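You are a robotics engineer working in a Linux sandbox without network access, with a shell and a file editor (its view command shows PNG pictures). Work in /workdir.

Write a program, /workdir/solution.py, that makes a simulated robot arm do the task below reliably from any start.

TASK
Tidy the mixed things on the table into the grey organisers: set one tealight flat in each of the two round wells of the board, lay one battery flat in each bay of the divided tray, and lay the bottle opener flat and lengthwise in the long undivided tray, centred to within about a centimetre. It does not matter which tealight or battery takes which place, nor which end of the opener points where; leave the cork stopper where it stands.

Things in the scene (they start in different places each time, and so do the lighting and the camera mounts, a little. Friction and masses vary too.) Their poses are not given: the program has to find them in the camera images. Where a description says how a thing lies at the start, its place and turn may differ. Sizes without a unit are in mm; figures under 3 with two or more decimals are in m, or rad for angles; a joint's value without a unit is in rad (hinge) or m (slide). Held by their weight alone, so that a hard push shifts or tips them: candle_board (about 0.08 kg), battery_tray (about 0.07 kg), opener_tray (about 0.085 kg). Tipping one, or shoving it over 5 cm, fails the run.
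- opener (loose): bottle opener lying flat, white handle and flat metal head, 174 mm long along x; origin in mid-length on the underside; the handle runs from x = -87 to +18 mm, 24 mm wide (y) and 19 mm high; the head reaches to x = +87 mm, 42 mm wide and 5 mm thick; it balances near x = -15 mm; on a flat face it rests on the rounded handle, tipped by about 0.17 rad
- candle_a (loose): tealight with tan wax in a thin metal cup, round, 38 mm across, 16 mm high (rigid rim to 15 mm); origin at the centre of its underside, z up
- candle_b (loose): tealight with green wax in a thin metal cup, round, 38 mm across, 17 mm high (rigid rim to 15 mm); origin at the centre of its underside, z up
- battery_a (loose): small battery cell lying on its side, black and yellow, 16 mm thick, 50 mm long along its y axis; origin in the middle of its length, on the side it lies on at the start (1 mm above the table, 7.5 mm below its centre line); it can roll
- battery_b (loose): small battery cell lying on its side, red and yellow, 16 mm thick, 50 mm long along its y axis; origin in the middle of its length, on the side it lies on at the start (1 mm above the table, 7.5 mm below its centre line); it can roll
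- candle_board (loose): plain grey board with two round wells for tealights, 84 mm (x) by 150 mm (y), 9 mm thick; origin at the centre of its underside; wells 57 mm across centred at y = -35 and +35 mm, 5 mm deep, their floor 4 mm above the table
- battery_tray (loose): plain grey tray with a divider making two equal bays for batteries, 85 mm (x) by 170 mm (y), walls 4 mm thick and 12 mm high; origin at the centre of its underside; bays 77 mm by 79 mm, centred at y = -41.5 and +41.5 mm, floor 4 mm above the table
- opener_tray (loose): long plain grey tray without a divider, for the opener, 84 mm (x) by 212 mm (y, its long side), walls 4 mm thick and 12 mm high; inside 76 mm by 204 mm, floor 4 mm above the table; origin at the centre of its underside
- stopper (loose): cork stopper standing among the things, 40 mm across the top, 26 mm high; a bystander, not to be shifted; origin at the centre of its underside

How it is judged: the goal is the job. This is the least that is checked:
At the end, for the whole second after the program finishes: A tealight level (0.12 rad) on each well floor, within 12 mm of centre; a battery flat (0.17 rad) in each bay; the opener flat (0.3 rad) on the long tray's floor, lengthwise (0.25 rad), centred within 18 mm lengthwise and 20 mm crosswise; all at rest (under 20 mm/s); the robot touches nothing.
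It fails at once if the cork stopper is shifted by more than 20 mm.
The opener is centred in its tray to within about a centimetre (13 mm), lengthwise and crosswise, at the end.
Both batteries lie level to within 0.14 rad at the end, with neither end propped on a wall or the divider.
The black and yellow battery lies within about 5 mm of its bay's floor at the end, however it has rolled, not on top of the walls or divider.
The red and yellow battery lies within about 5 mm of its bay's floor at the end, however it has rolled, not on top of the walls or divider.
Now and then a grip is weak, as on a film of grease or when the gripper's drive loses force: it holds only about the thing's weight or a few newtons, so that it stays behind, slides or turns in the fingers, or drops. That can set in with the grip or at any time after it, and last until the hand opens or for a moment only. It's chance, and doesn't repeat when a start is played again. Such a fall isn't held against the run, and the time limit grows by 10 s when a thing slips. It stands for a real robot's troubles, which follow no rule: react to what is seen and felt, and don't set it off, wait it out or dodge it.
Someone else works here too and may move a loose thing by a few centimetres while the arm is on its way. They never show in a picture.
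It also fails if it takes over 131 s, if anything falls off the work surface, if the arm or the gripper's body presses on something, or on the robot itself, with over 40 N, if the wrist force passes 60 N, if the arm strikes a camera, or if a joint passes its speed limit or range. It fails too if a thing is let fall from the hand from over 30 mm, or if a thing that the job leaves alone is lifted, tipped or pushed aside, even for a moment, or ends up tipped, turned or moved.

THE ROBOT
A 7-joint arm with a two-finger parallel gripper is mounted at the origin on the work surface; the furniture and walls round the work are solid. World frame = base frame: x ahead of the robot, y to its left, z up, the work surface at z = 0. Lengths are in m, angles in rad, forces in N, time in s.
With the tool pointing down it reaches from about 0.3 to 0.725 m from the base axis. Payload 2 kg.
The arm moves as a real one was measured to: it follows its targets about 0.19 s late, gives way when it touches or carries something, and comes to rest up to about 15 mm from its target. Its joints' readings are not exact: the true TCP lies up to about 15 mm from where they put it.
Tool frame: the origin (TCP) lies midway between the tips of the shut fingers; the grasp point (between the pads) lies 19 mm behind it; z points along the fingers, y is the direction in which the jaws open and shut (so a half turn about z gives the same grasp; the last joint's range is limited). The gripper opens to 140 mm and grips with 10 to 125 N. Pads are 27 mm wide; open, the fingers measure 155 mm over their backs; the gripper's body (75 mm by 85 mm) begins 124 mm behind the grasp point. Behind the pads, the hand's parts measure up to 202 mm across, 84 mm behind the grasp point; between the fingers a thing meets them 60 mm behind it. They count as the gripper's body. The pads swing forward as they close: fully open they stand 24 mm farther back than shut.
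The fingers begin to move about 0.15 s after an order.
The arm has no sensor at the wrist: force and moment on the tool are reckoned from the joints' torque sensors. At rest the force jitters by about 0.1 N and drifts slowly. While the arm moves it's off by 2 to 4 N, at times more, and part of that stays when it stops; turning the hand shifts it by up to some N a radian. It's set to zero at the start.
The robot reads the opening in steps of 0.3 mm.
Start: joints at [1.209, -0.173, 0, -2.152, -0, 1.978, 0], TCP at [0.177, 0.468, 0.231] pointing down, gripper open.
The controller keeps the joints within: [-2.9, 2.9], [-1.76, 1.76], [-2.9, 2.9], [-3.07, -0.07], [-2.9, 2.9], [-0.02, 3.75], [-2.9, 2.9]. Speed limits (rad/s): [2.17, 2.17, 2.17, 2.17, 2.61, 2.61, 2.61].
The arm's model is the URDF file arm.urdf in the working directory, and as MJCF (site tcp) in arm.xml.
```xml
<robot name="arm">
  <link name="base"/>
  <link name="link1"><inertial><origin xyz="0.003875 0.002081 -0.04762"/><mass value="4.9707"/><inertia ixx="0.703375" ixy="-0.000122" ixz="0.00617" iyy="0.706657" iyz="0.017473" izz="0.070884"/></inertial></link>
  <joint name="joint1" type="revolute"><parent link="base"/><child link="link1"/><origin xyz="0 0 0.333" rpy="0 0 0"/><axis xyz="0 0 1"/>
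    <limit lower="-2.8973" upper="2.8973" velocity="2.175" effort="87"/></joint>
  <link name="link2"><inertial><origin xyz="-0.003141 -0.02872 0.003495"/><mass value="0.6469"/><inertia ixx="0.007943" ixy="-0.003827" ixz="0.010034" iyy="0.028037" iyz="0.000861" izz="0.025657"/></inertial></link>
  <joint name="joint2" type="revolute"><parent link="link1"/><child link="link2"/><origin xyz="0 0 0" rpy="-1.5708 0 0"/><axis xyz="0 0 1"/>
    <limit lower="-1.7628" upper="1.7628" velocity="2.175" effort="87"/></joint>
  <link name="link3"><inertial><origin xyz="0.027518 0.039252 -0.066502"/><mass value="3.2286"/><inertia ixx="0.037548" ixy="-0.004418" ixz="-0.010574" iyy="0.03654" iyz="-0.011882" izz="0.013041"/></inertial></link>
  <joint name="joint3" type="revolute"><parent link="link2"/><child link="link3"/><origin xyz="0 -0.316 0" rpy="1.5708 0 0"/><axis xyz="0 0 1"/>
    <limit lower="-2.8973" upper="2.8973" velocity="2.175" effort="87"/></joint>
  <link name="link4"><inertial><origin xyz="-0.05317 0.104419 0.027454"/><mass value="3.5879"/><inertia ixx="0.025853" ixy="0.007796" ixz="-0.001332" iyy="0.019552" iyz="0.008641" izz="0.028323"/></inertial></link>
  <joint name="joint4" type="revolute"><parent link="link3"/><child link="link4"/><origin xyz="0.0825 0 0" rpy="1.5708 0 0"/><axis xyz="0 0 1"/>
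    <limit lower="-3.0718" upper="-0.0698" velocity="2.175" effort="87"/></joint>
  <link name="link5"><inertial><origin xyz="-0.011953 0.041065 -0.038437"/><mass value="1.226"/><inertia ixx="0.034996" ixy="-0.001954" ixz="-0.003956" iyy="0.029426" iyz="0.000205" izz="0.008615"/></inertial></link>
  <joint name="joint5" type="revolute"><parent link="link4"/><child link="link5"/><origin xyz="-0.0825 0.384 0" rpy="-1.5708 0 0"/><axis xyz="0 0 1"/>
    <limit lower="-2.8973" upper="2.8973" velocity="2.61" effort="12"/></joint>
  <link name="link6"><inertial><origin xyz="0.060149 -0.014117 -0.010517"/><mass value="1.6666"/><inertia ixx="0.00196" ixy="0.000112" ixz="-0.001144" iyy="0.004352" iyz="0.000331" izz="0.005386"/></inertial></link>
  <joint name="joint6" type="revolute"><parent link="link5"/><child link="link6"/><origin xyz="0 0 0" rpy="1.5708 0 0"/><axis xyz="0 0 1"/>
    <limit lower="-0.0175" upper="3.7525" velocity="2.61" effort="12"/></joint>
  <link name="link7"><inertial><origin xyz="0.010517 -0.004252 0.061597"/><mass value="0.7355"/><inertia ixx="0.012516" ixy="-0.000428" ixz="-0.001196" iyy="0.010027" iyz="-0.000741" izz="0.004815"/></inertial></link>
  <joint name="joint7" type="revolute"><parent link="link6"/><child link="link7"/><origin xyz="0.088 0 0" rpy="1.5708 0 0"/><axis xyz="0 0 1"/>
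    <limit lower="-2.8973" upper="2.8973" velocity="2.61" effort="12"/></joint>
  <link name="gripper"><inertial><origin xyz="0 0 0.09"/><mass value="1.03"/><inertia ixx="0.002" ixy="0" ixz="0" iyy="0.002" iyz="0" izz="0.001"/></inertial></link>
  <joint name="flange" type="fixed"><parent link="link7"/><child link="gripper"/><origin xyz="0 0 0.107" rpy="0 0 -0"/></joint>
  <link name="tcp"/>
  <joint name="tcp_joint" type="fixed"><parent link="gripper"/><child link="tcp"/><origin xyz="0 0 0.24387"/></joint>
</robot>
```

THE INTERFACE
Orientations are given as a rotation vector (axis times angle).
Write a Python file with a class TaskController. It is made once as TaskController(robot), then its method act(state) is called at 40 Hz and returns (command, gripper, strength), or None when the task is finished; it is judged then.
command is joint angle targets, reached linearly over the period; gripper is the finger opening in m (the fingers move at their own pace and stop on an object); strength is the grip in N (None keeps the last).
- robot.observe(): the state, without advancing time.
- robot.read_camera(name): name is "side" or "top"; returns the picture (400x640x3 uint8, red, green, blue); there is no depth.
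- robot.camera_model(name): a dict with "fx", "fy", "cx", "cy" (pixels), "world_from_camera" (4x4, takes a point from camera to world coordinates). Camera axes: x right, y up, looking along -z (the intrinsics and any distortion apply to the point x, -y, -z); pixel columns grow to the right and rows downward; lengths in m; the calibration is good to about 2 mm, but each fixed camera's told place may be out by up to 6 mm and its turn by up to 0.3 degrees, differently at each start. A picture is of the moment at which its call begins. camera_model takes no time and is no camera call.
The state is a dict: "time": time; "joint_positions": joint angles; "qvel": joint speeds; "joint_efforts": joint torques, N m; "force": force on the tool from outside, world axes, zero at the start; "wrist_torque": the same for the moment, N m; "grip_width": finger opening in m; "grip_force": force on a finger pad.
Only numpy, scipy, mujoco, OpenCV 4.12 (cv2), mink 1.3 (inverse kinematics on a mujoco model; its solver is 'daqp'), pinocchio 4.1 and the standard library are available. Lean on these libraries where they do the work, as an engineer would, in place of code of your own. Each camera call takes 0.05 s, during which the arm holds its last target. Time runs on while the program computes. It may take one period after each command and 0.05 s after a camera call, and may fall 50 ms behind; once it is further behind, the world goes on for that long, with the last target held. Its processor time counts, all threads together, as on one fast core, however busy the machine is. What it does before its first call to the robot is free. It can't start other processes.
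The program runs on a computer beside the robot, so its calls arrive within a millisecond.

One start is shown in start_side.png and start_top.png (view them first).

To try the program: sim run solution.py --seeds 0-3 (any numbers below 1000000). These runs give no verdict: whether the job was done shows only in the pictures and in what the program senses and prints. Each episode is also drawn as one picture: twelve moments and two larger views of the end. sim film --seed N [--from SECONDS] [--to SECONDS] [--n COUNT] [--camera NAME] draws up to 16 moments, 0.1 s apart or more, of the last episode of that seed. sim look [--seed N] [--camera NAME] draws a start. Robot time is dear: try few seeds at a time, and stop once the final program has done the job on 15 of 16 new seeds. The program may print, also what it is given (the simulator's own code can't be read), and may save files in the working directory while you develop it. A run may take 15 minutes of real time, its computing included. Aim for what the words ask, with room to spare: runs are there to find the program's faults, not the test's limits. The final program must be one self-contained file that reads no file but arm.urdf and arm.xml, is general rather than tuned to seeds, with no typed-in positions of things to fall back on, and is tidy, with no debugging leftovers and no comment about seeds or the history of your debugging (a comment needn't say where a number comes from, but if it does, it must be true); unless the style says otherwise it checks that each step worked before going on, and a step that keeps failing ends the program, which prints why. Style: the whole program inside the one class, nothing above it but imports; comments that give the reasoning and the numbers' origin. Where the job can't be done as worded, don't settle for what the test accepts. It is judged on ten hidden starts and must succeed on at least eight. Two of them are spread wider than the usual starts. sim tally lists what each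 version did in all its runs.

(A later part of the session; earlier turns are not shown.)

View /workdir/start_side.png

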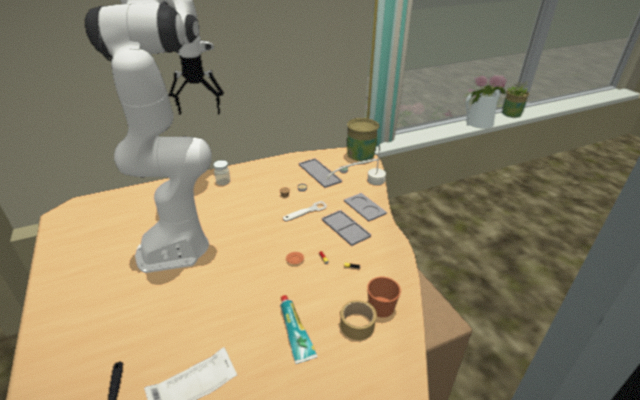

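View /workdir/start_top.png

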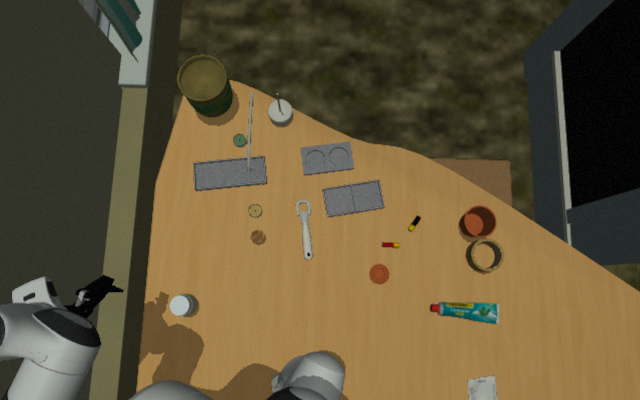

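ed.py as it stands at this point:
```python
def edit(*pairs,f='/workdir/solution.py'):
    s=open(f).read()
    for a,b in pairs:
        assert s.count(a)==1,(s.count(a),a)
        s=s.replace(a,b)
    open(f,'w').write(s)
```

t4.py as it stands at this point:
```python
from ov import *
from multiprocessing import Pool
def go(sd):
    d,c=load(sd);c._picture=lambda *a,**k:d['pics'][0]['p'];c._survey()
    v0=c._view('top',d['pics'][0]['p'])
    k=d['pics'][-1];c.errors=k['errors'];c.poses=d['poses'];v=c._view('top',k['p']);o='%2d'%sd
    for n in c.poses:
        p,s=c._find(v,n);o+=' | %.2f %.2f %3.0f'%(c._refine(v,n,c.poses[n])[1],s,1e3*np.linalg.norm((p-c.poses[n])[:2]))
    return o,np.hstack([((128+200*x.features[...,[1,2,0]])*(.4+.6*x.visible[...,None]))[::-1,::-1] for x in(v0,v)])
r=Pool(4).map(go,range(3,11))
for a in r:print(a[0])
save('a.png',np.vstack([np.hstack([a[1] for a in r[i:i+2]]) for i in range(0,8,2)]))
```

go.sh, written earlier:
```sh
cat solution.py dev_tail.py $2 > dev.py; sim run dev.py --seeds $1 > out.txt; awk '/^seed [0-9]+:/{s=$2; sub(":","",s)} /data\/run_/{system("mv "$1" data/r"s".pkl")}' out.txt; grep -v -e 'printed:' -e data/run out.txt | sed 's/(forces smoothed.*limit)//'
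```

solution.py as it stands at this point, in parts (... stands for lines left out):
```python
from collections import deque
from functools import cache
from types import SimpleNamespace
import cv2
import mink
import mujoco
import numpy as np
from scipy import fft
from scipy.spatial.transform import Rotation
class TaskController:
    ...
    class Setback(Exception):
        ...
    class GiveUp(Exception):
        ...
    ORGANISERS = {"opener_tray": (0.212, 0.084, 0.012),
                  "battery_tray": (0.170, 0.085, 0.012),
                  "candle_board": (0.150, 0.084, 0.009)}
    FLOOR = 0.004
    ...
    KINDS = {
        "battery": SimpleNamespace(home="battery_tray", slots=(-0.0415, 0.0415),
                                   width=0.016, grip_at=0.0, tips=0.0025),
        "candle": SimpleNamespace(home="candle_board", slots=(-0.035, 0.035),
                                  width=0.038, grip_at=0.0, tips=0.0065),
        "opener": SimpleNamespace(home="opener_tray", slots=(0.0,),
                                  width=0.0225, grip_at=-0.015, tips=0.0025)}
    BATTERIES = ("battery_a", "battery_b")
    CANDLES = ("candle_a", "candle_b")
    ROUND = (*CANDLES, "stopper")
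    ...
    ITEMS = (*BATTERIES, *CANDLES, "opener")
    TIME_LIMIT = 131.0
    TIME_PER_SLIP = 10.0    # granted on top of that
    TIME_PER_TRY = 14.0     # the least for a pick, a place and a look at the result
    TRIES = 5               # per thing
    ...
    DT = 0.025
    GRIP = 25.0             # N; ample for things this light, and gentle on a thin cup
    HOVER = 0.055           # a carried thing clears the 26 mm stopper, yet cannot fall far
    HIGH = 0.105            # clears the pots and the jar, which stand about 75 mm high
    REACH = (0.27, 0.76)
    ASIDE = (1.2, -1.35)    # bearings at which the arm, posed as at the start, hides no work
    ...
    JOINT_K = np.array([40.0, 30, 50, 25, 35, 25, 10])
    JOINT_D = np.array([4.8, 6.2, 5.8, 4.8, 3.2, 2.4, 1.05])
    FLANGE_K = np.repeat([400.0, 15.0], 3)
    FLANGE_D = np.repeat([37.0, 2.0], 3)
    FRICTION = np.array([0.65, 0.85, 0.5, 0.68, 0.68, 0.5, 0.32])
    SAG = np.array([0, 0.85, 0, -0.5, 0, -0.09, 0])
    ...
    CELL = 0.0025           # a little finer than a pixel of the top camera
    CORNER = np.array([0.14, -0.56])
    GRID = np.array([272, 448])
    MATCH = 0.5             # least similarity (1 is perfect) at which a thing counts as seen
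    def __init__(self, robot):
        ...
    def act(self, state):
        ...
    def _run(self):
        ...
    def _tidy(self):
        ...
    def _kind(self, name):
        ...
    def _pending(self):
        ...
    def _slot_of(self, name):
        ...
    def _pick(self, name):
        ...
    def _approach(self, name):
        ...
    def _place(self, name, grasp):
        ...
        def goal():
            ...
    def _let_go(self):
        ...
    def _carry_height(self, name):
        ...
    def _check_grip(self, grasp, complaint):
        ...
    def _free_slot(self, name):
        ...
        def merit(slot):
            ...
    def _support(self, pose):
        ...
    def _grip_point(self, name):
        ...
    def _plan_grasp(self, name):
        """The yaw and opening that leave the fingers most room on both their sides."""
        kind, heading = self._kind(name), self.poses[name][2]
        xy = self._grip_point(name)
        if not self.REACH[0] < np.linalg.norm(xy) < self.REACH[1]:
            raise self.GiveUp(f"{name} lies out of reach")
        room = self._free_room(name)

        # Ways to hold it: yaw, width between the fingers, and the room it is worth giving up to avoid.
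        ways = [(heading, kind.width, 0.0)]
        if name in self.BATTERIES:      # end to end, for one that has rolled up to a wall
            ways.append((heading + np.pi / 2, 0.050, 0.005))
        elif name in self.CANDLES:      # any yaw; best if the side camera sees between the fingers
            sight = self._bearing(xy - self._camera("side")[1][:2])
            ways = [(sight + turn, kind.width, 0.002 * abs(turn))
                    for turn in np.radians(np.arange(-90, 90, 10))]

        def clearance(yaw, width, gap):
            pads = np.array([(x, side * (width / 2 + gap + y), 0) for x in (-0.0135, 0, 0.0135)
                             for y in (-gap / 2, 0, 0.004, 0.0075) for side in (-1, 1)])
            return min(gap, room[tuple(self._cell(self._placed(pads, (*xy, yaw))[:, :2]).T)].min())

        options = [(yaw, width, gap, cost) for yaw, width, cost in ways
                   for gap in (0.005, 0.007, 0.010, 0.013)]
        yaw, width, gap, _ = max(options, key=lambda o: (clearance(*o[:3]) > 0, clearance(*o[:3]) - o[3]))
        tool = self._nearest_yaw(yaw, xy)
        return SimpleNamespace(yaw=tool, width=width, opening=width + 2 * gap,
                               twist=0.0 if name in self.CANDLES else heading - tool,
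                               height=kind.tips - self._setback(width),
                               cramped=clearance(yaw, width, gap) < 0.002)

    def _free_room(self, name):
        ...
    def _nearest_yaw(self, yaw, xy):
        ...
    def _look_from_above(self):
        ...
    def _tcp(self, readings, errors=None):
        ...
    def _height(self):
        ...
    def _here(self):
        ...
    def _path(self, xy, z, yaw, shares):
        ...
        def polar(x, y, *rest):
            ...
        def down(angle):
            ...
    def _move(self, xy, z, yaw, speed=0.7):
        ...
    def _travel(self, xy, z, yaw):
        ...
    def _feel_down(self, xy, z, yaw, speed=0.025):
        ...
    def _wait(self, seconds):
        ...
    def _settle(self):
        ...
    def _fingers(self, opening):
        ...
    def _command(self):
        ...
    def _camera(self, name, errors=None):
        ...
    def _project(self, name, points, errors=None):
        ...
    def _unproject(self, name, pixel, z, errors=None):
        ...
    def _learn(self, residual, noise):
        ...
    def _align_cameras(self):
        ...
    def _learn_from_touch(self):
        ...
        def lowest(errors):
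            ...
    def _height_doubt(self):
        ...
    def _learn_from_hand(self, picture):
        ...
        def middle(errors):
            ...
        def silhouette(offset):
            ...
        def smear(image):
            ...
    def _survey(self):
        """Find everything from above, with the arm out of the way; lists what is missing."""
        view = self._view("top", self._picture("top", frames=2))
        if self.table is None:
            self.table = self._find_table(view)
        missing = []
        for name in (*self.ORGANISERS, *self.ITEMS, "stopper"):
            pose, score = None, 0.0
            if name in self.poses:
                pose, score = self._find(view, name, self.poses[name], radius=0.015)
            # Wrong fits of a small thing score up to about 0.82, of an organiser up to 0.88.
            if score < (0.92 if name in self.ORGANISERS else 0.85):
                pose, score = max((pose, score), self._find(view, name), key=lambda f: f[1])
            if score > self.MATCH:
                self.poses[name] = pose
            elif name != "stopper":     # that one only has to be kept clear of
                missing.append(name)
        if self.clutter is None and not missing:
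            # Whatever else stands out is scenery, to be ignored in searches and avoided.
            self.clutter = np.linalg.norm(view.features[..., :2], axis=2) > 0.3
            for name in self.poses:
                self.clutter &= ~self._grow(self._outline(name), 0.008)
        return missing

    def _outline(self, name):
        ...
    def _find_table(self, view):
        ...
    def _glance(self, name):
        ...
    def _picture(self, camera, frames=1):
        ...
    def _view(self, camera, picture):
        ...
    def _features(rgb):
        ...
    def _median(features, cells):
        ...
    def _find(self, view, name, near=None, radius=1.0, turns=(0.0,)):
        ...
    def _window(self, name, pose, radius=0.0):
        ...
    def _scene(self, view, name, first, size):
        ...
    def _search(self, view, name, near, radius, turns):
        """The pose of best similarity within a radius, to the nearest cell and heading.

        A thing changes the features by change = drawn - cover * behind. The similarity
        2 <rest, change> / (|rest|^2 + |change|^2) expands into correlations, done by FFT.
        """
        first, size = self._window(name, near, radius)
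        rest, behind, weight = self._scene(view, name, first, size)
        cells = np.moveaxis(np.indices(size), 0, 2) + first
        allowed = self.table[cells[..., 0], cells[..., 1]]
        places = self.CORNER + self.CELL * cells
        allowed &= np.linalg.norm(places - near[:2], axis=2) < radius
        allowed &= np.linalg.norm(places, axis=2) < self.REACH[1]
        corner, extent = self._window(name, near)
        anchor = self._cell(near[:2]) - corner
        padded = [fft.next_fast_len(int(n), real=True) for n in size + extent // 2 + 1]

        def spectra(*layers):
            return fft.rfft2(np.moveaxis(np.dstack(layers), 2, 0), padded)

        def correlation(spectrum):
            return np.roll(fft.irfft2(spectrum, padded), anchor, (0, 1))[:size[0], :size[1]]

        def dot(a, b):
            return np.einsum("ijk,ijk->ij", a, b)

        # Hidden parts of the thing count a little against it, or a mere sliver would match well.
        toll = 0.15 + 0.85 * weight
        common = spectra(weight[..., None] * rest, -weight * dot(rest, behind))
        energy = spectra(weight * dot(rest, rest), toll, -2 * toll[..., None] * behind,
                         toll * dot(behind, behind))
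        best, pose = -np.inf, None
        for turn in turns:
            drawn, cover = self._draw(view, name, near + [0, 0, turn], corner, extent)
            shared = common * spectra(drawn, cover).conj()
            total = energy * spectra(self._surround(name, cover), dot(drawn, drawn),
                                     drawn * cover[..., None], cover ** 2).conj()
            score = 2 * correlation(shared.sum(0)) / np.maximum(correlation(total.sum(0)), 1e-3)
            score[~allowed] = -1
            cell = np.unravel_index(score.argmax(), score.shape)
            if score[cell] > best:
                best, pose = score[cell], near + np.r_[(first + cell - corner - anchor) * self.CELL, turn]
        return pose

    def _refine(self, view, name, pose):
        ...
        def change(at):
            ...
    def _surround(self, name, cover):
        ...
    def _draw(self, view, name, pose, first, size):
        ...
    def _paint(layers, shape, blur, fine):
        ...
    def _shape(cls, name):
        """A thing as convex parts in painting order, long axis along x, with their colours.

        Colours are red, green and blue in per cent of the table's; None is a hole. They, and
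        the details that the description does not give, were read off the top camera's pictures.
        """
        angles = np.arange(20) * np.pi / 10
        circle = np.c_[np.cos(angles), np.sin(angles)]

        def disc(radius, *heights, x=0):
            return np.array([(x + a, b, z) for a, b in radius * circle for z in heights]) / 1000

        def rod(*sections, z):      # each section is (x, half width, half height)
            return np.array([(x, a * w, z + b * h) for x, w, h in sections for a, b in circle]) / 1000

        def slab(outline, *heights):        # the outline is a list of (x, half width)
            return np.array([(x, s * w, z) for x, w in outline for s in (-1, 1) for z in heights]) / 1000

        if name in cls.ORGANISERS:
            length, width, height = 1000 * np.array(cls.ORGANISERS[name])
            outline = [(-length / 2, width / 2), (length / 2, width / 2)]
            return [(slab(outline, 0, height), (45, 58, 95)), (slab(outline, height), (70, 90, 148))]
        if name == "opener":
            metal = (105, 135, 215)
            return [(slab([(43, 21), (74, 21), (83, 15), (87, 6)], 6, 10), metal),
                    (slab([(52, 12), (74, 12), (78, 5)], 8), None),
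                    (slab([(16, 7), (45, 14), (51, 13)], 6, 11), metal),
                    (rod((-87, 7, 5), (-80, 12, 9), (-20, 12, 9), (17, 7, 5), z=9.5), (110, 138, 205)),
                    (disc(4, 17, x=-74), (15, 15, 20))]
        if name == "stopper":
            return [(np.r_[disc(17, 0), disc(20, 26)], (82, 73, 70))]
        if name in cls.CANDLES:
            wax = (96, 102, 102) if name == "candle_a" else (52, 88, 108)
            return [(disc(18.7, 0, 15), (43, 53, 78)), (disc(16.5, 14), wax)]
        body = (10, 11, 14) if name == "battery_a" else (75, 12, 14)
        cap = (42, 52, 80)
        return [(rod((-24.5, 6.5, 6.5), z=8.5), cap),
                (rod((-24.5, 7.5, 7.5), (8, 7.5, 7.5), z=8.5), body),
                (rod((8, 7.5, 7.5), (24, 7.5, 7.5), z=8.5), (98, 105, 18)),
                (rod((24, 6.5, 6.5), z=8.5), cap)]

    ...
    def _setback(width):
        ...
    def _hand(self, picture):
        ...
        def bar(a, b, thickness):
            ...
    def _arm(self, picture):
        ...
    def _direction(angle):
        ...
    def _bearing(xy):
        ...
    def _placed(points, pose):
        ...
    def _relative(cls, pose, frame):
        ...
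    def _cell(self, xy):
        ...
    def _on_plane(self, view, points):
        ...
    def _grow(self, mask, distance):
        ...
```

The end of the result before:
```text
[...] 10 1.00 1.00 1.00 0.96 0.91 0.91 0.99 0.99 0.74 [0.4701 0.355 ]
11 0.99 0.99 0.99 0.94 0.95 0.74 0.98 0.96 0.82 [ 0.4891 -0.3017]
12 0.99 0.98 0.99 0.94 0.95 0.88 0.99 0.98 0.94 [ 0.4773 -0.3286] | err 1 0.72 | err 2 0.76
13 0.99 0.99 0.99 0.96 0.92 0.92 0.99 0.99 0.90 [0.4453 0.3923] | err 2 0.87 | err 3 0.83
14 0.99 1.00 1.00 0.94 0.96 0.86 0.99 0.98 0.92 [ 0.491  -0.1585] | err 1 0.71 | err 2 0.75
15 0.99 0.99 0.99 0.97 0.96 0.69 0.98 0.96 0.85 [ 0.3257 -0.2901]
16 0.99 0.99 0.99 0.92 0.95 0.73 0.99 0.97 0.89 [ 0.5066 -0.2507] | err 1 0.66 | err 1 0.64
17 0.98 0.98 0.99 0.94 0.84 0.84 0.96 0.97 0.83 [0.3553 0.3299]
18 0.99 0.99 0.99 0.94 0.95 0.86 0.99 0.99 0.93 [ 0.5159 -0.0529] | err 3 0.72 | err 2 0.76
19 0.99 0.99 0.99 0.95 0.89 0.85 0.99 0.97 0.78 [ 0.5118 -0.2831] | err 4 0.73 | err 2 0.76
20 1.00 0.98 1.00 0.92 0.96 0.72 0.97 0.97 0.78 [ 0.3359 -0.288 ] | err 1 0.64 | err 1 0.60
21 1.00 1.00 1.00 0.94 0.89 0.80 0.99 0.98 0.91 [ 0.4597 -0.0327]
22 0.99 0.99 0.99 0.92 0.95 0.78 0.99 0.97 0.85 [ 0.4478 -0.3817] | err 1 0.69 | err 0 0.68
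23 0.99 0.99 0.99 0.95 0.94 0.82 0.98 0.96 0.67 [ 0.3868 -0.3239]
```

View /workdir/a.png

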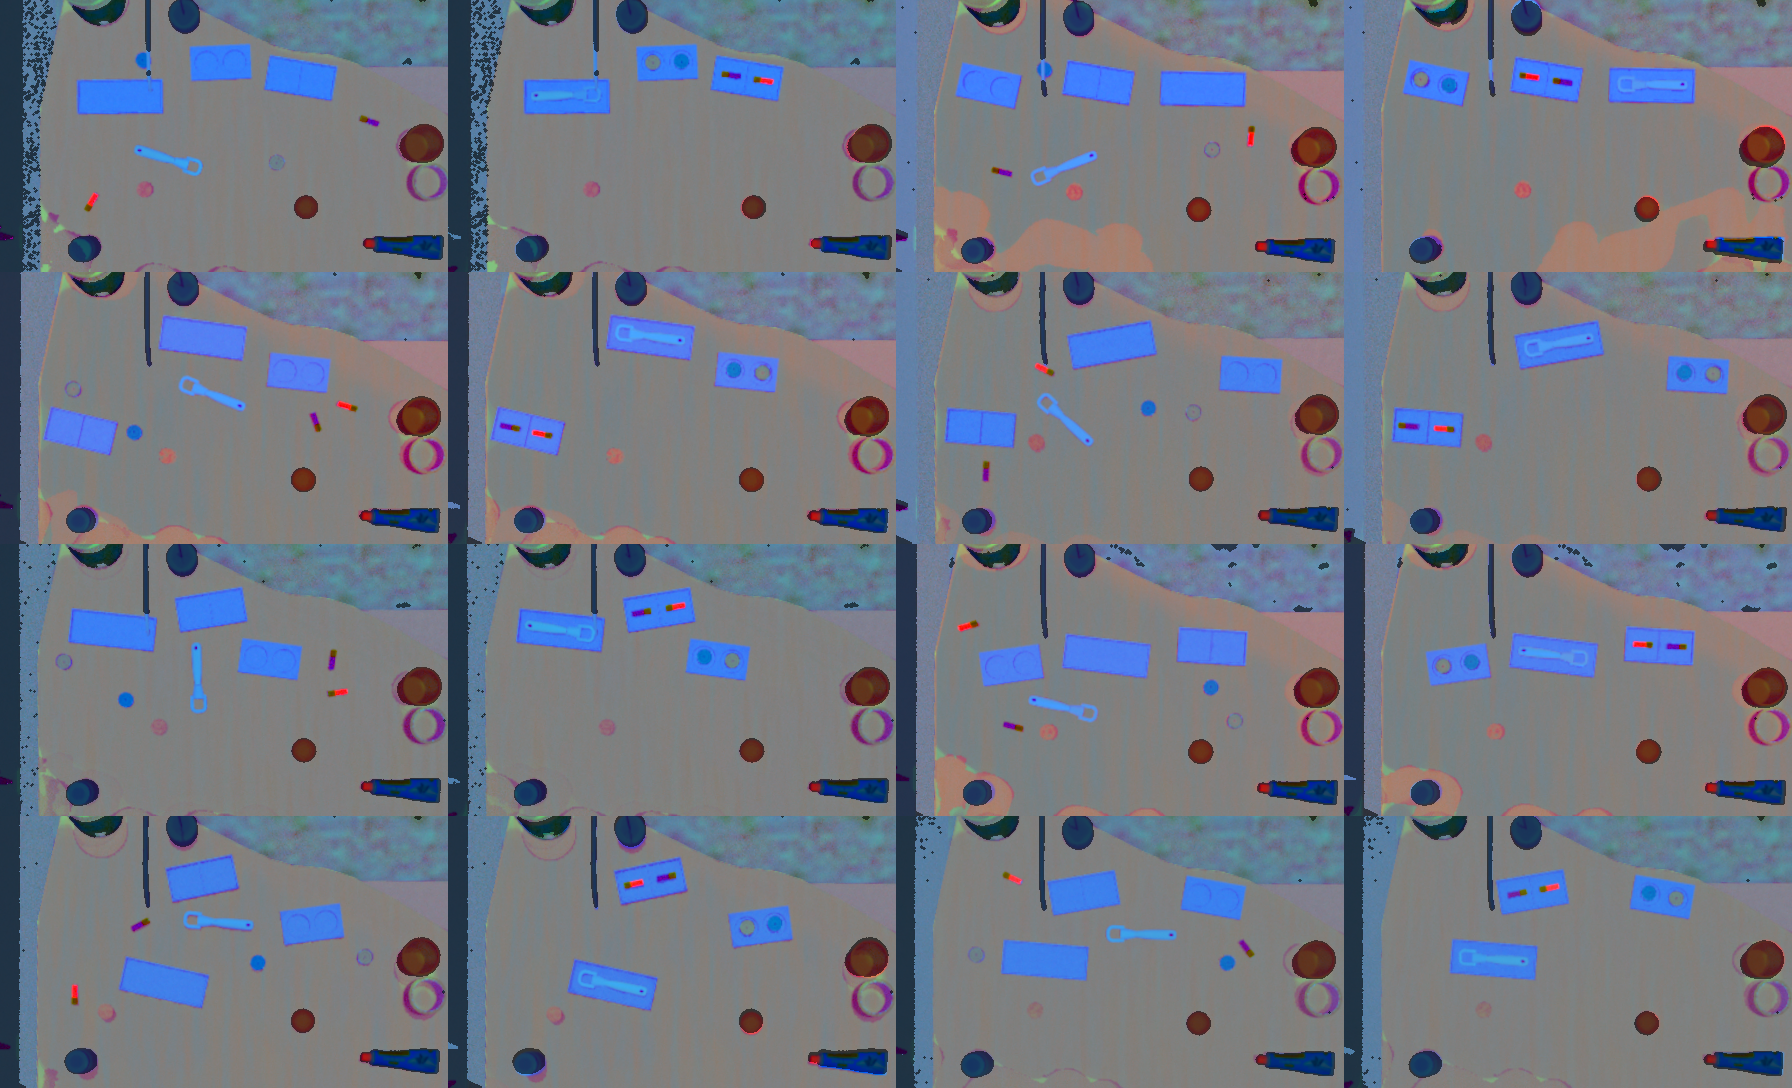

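```bash
cd /workdir; python3 - <<'E'
from ed import edit
edit(('''                    (rod((-87, 7, 5), (-80, 12, 9), (-20, 12, 9), (17, 7, 5), z=9.5), (110, 138, 205)),
''','''                    (rod((-87, 7, 5), (-80, 12, 9), (-20, 12, 9), (17, 7, 5), z=9.5), (78, 98, 148)),
                    (rod((-85, 6, 4), (-79, 9, 7), (-20, 9, 7), (17, 5, 4), z=11.5), (110, 138, 205)),
'''),
("(slab([(43, 21), (74, 21), (83, 15), (87, 6)]","(slab([(43, 20.3), (74, 20.3), (82.5, 14.5), (86.5, 6)]"),("metal = (105, 135, 215)","metal = (100, 128, 203)"),
('''< self.REACH[1]
        corner''','''< self.REACH[1]
        if name == "stopper":       # on grey, the tan tealight looks much like it
            allowed &= behind[..., 0] < 0.1
        corner'''),
('''                pose, score = max((pose, score), self._find(view, name), key=lambda f: f[1])
''','''                rival, merit = self._find(view, name)
                # A fair match where it was expected gives way only to a clearly better one far off.
                far = score > self.MATCH and np.linalg.norm((rival - pose)[:2]) > 0.08
                if merit > score + 0.1 * far:
                    pose, score = rival, merit
'''))
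E
OMP_NUM_THREADS=1 python3 t4.py
cat > fault.py <<'E'

_B2=TaskController
class TaskController(_B2):
    """test only: first placement of some things is wrong on purpose"""
    def _place(s,n,g):
        if not hasattr(s,'bad'):
            k=int(s.fn[9:-4])%2
            s.bad=[{'battery_b':(0,.0525,-.003),'candle_b':(0,.017,.005),'opener':(.022,.008,.008)},
                   {'battery_b':(.026,0,.008),'candle_a':(0,.036,.005),'opener':(0,.027,.008)}][k];print('faults',s.bad)
        if n not in s.bad: yield from super()._place(n,g);return
        a,b,dz=s.bad.pop(n);k=s._kind(n);h=s.poses[k.home];sl=s._free_slot(n)
        xy=s._placed(np.array([sl-a*(np.sign(sl) or 1),b,0]),h)[:2];yaw=s._nearest_yaw(h[2]-g.twist,xy);xy=xy+k.grip_at*s._direction(yaw+g.twist)
        yield from s._move(xy,s._carry_height(n),yaw,.5)
        yield from s._move(xy,.03,yaw)
        yield from s._feel_down(xy,max(.014,s.FLOOR+g.height+dz),yaw);yield from s._wait(.2)
        yield from s._let_go()
        raise s.Setback('misplaced on purpose')
E
time sh go.sh 11-14 fault.py
```

```text
 3 | 0.99 0.99   0 | 0.96 0.96   0 | 0.96 0.96   0 | 0.94 0.94   0 | 0.97 0.97   0 | 0.98 0.98   0 | 0.91 0.91   0 | 0.75 0.74   0 | 0.91 0.91   0
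 4 | 0.99 0.99   0 | 0.96 0.96   0 | 0.95 0.95   0 | 0.93 0.93   0 | 0.96 0.95   0 | 0.97 0.96   0 | 0.93 0.93   0 | 0.76 0.77   1 | 0.83 0.79 370
 5 | 0.98 0.98   0 | 0.94 0.94   0 | 0.94 0.94   0 | 0.93 0.93   0 | 0.96 0.96   0 | 0.97 0.97   0 | 0.94 0.94   0 | 0.88 0.88   0 | 0.86 0.86   0
 6 | 0.99 0.99   0 | 0.96 0.96   0 | 0.95 0.95   0 | 0.96 0.95   0 | 0.97 0.97   0 | 0.97 0.97   0 | 0.93 0.93   0 | 0.79 0.79   0 | 0.92 0.92   0
 7 | 1.00 1.00   0 | 0.96 0.96   0 | 0.96 0.96   0 | 0.95 0.95   0 | 0.97 0.97   0 | 0.98 0.98   0 | 0.92 0.92   0 | 0.85 0.84   0 | 0.89 0.89   0
 8 | 0.99 0.99   0 | 0.95 0.95   0 | 0.95 0.95   0 | 0.93 0.94   0 | 0.96 0.96   0 | 0.98 0.98   0 | 0.91 0.91   0 | 0.83 0.83   0 | 0.85 0.85   0
 9 | 1.00 1.00   0 | 0.95 0.95   0 | 0.95 0.95   0 | 0.96 0.96   0 | 0.97 0.97   0 | 0.97 0.97   0 | 0.91 0.91   0 | 0.86 0.86   0 | 0.85 0.85   0
10 | 1.00 1.00   0 | 0.96 0.96   0 | 0.96 0.96   0 | 0.94 0.94   0 | 0.94 0.94   0 | 0.98 0.98   0 | 0.92 0.91   1 | 0.92 0.92   0 | 0.79 0.74 547
seed 11: ran (92.32 s, 5.25 s of it while the program computed)
  peaks : {'wrist_N': 8.8, 'joint_speed': 0.6}
    faults {'battery_b': (0.026, 0, 0.008), 'candle_a': (0, 0.036, 0.005), 'opener': (0, 0.027, 0.008)}
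    23.9 s, battery_b: misplaced on purpose; looking again.
    29.0 battery_b moved
    34.0 battery_b moved
    39.1 battery_b moved
    41.5 s, battery_b: it does not stay where it was seen; looking again.
    45.1 battery_b moved
    50.1 battery_b moved
    55.1 battery_b moved
    57.5 s, battery_b: it does not stay where it was seen; looking again.
    61.1 battery_b moved
    66.2 battery_b moved
    71.2 battery_b moved
    73.6 s, battery_b: it does not stay where it was seen; looking again.
    77.2 battery_b moved
    82.2 battery_b moved
    87.3 battery_b moved
    89.7 s, battery_b: it does not stay where it was seen; looking again.
    Giving up: battery_b is not in its place after 5 tries.
    ba(0.5 0.5 -0.03) bb(-23.2 -0.8 0.10) ca(-562.5 -208.9 -0.00) cb(-369.0 -84.3 -0.00) or(-103.9 192.5 -0.96) 
seed 12: ran (113.38 s, 7.46 s of it while the program computed)
  peaks : {'wrist_N': 9.02, 'joint_speed': 0.62}
    faults {'battery_b': (0.026, 0, 0.008), 'candle_a': (0, 0.036, 0.005), 'opener': (0, 0.027, 0.008)}
    25.9 s, battery_b: misplaced on purpose; looking again.
    48.2 s, candle_a: misplaced on purpose; looking again.
    84.3 s, opener: misplaced on purpose; looking again.
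    90.2 opener moved
    90.2 s, opener: it was moved from under the hand; looking again.
    96.0 opener moved
    96.0 s, opener: it was moved from under the hand; looking again.
    102.3 opener moved
    102.3 s, opener: it was moved from under the hand; looking again.
    109.1 opener moved
    109.1 s, opener: it was moved from under the hand; looking again.
    Giving up: opener is not in its place after 5 tries.
    ba(1.9 0.6 0.02) bb(-2.7 2.2 -0.02) ca(1.2 -0.7 0.00) cb(0.1 1.2 -0.00) or(0.4 24.0 0.06) 
seed 13: stopped at 131.01 s: out of time (131.01 s, 8.73 s of it while the program computed)
  peaks : {'wrist_N': 10.09, 'joint_speed': 0.66}; upsets: ['candle_a was moved 32 mm at 3.2 s']
    faults {'battery_b': (0, 0.0525, -0.003), 'candle_b': (0, 0.017, 0.005), 'opener': (0.022, 0.008, 0.008)}
    24.2 s, battery_b: misplaced on purpose; looking again.
    58.2 s, candle_b: misplaced on purpose; looking again.
    64.0 candle_b unseen
    82.0 s, opener: misplaced on purpose; looking again.
    87.0 opener moved
    91.3 opener moved
    95.7 opener moved
    97.8 s, opener: it does not stay where it was seen; looking again.
    101.4 opener moved
    106.4 opener moved
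    111.4 opener moved
    113.5 s, opener: it does not stay where it was seen; looking again.
    118.0 opener moved
    122.8 opener unseen
    123.3 opener unseen
seed 14: ran (57.27 s, 3.34 s of it while the program computed)
  peaks : {'wrist_N': 8.97, 'joint_speed': 0.62}
    faults {'battery_b': (0, 0.0525, -0.003), 'candle_b': (0, 0.017, 0.005), 'opener': (0.022, 0.008, 0.008)}
    25.8 s, battery_b: misplaced on purpose; looking again.
    32.2 s, battery_b: a finger came down on something; looking again.
    38.6 s, battery_b: a finger came down on something; looking again.
    43.7 battery_b unseen
    46.3 s, battery_b: the fingers did not close on it properly; looking again.
    53.5 s, battery_b: a finger came down on something; looking again.
    Giving up: battery_b is not in its place after 5 tries.
    ba(-1.7 0.3 -0.03) bb(1.5 51.4 0.01) ca(-5.5 121.0 -0.00) cb(414.3 -7.2 -0.00) or(-222.9 114.5 0.11) 
seed 11 drawn, picture: /workdir/pics/film_42_11.png
seed 12 drawn, picture: /workdir/pics/film_42_12.png
seed 13 drawn, picture: /workdir/pics/film_42_13.png
seed 14 drawn, picture: /workdir/pics/film_42_14.png
4 run
mv: cannot stat 'data/run_2890094.pkl': No such file or directory

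real	5m35.256s
user	0m0.067s
sys	0m0.031s
```

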